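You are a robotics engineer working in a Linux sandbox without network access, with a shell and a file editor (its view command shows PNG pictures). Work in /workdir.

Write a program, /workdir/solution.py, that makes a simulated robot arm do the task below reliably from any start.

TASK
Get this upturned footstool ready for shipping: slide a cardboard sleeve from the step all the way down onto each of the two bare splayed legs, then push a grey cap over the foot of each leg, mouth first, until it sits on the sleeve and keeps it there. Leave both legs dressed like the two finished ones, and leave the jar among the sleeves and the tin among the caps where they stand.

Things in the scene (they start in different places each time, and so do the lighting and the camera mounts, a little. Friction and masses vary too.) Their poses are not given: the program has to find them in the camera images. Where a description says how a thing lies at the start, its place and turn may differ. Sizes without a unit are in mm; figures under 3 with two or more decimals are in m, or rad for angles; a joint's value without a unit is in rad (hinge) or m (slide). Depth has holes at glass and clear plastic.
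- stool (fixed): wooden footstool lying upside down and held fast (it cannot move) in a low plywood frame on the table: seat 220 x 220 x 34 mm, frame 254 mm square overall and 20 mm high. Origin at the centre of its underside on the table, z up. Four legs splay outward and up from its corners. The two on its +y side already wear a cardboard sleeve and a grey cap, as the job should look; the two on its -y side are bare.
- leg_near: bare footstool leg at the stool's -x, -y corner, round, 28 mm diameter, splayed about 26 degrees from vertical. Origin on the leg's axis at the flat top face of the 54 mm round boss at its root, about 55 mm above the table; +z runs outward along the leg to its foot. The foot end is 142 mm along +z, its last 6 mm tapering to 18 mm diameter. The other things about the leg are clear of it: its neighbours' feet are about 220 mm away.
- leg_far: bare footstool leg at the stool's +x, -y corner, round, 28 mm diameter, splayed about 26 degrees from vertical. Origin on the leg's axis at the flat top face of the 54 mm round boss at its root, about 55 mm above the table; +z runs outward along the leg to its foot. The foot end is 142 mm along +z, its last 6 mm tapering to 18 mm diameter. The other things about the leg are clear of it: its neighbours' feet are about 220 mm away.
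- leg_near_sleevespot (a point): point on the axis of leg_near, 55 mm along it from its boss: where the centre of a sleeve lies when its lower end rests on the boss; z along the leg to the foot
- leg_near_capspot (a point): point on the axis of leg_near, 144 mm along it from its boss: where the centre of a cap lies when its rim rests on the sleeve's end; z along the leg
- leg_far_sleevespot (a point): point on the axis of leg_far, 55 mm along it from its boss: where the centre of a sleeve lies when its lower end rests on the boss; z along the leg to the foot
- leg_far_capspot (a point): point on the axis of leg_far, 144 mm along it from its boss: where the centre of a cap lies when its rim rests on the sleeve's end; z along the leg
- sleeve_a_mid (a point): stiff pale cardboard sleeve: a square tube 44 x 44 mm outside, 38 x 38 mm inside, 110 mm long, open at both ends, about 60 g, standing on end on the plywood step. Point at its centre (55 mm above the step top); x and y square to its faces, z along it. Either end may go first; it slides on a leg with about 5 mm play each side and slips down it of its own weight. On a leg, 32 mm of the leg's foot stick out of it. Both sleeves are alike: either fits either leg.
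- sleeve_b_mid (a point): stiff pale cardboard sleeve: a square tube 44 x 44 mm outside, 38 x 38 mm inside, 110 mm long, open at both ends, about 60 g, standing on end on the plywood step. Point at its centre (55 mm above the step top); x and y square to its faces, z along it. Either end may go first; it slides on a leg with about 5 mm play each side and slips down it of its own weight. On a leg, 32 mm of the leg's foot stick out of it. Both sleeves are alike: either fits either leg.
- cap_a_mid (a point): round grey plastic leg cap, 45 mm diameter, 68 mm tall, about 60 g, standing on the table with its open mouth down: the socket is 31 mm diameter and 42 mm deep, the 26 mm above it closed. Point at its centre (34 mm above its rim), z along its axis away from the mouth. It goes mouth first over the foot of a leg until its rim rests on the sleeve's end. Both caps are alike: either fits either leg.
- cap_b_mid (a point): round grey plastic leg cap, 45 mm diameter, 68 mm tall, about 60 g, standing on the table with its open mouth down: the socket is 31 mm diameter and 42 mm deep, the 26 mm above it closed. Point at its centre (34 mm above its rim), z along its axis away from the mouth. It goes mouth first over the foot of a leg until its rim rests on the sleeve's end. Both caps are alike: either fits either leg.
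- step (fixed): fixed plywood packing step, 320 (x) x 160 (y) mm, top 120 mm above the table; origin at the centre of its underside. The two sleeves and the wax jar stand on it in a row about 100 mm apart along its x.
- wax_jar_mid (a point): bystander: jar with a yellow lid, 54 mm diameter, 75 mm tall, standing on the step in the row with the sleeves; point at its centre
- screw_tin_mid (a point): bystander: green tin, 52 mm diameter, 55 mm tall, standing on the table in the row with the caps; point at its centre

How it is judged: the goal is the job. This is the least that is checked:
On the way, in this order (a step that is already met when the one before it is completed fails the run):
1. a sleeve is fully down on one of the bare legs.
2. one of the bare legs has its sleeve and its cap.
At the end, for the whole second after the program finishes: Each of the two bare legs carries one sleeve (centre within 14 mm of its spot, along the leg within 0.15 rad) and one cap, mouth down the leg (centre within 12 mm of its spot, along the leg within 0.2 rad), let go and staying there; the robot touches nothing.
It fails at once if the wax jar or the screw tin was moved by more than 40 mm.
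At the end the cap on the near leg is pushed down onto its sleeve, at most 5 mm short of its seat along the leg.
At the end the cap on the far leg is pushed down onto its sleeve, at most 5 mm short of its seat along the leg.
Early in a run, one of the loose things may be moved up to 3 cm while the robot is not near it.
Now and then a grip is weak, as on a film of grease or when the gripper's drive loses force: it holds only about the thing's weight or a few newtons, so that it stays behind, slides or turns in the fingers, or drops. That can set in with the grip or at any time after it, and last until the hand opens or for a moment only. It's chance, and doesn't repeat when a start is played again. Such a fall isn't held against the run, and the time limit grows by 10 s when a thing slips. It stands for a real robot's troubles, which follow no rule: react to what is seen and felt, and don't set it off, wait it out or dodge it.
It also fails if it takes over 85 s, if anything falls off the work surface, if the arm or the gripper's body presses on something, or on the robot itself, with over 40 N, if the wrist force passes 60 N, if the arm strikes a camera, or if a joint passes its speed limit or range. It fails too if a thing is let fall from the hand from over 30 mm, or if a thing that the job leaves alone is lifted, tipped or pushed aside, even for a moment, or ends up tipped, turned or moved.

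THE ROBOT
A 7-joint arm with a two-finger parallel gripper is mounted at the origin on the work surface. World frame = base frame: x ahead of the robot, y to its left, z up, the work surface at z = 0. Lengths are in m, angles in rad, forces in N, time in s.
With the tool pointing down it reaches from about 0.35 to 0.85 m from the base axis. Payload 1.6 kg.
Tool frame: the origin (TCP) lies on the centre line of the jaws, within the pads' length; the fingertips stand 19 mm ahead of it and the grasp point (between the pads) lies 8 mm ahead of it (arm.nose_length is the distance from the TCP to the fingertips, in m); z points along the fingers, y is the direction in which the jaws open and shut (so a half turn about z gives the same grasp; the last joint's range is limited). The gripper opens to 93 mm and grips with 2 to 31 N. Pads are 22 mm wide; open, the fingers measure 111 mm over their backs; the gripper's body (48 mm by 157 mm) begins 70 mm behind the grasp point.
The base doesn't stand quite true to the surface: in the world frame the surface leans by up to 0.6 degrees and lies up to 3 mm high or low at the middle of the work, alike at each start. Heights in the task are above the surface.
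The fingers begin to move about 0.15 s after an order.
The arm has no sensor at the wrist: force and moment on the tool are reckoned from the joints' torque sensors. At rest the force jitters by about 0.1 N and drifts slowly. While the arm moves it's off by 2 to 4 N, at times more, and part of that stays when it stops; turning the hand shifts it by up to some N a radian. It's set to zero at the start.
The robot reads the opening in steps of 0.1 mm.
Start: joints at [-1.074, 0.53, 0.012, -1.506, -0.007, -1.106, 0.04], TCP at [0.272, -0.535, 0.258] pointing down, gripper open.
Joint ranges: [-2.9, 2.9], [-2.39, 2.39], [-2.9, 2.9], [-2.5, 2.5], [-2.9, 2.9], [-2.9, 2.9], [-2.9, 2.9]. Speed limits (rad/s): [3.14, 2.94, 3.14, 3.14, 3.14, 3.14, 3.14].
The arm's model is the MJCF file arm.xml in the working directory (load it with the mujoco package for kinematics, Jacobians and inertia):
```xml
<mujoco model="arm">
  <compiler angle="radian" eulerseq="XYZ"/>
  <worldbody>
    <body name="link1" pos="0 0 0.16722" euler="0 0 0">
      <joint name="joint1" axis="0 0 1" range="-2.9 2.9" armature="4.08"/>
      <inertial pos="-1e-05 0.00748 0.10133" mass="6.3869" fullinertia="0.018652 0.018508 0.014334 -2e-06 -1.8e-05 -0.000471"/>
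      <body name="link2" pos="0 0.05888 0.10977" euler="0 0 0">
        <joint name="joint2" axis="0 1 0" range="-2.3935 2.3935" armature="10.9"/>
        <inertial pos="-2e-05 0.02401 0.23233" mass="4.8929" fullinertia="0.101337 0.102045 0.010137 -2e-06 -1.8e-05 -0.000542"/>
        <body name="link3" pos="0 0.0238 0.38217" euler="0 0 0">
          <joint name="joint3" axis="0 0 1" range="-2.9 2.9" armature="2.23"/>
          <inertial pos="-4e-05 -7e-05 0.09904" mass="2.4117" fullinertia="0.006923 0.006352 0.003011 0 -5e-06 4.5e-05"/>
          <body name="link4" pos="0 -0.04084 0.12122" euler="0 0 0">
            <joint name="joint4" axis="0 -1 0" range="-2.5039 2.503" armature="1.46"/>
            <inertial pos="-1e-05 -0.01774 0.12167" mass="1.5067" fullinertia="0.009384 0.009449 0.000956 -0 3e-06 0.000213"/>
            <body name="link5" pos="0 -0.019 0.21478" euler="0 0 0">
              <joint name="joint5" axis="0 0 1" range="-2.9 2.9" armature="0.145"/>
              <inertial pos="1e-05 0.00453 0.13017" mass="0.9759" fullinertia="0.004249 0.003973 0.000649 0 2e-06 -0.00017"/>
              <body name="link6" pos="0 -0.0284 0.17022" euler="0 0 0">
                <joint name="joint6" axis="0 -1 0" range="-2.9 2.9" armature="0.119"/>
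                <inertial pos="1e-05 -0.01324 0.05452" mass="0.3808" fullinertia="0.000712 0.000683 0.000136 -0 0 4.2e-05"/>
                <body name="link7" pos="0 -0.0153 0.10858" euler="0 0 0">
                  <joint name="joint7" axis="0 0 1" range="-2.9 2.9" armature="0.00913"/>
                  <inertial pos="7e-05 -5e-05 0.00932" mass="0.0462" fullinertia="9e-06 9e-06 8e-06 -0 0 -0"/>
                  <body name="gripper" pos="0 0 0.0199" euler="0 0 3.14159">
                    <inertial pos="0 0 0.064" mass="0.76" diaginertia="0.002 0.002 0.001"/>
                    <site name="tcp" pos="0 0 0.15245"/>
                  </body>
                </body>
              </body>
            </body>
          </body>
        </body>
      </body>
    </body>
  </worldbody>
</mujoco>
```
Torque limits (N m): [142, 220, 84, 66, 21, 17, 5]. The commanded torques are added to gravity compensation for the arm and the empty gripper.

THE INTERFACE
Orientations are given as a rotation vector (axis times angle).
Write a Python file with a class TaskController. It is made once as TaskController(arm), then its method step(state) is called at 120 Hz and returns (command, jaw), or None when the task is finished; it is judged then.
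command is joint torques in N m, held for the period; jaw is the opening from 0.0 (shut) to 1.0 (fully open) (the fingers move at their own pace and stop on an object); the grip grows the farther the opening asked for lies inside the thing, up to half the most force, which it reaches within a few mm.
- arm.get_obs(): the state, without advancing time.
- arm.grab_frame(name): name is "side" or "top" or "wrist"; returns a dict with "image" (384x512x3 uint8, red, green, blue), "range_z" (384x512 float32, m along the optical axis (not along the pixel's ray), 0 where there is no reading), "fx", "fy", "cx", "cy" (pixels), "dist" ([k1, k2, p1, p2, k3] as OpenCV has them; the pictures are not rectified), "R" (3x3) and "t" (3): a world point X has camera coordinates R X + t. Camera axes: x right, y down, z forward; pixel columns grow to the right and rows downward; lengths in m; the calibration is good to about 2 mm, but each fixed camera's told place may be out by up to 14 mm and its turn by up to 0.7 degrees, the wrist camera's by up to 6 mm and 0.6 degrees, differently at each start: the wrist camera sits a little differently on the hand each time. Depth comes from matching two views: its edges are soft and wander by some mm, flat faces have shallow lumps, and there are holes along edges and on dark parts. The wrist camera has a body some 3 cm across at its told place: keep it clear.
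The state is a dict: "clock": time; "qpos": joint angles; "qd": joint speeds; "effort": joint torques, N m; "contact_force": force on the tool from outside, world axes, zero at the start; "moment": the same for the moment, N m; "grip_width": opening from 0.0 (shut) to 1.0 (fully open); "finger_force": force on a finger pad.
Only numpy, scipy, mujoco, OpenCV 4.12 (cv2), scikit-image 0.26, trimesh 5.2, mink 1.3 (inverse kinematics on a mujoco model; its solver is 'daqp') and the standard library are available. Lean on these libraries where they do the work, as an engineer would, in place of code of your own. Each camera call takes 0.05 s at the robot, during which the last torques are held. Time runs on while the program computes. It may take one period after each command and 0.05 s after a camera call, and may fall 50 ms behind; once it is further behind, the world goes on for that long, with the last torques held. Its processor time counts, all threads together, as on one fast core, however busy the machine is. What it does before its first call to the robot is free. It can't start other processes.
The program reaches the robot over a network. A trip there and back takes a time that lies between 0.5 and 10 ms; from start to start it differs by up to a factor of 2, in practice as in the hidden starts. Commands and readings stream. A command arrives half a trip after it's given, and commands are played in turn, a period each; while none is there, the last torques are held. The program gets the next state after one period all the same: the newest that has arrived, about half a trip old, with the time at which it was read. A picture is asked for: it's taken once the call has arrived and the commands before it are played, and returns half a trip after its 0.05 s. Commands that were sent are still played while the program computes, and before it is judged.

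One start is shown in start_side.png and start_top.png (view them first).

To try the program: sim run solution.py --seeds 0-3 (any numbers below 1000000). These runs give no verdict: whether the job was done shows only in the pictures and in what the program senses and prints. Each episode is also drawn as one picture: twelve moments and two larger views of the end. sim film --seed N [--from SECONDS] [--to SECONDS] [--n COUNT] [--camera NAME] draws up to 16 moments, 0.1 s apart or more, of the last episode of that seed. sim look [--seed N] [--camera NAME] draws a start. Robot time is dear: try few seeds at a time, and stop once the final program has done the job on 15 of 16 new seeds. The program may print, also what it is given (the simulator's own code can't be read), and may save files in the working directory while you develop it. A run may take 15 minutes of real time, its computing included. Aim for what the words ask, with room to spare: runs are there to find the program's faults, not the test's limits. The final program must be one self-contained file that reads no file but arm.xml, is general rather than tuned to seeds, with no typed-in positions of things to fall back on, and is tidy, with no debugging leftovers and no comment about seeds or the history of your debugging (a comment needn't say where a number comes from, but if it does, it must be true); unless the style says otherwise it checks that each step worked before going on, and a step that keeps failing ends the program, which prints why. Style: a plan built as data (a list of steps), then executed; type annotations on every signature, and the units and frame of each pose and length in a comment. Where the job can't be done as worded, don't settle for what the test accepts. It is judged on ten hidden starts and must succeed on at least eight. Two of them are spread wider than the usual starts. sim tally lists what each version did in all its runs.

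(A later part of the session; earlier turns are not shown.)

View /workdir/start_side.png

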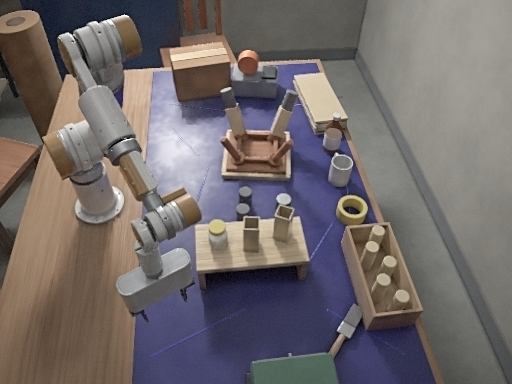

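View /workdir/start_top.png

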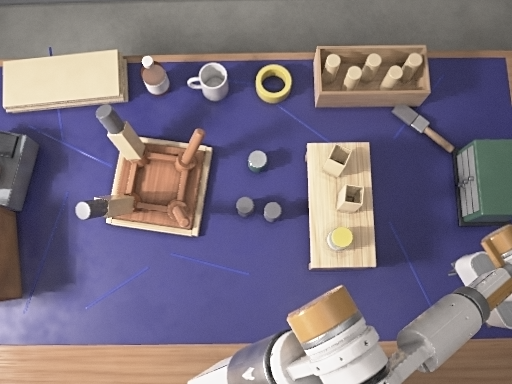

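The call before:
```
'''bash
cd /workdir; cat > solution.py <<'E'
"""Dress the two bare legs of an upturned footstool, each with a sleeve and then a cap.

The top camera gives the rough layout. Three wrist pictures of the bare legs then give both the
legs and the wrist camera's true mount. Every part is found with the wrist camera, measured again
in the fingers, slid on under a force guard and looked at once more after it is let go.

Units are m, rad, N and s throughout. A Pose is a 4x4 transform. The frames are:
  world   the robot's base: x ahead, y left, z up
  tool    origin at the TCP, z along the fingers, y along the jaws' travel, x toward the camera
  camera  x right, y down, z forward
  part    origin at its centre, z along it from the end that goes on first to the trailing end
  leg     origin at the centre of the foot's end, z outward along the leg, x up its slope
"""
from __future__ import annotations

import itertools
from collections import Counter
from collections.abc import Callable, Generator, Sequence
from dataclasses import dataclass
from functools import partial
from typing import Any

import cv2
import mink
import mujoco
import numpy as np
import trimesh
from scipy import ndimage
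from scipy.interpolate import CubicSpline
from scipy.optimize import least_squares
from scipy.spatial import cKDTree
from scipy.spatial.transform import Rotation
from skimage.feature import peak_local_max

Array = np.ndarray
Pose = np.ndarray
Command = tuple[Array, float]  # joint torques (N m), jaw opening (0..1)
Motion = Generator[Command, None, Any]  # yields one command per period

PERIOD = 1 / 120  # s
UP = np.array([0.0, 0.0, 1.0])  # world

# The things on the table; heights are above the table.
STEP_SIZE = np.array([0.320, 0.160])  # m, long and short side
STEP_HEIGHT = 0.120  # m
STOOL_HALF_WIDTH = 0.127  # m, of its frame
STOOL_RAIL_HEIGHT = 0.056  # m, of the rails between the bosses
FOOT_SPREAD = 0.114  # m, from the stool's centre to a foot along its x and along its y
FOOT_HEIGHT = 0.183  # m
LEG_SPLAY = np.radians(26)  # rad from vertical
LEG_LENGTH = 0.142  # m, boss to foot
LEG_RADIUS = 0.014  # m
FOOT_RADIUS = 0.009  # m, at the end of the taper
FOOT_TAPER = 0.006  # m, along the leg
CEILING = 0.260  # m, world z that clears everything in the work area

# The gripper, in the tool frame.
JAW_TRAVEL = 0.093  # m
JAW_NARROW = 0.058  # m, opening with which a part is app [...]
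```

View /workdir/pics/a.png

```text
0.11 0.044 0.037064 0.142 0.54925 [0.022 0.022 0.055]
0.068 0.045 0.01686563205663769 0.032 0.71825 [0.022 0.022 0.034]
0 0.029 0.043 [0.588 0.166] -0.22 [ 0.538 -0.35 ]
Traceback (most recent call last):
  File "/workdir/dev/t1.py", line 9, in <module>
    t=time.process_time();v=View(D['top'],np.eye(4),1.);t1=time.process_time();s=Scene(v);t2=time.process_time()
                                                                                 ~~~~~^^^
  File "/workdir/solution.py", line 484, in __init__
    self.stool, self.step = find_stool(relief), find_step(relief)
                            ~~~~~~~~~~^^^^^^^^
  File "/workdir/solution.py", line 414, in find_stool
    raise Failed("the top camera does not show the stool")
solution.Failed: the top camera does not show the stool
```

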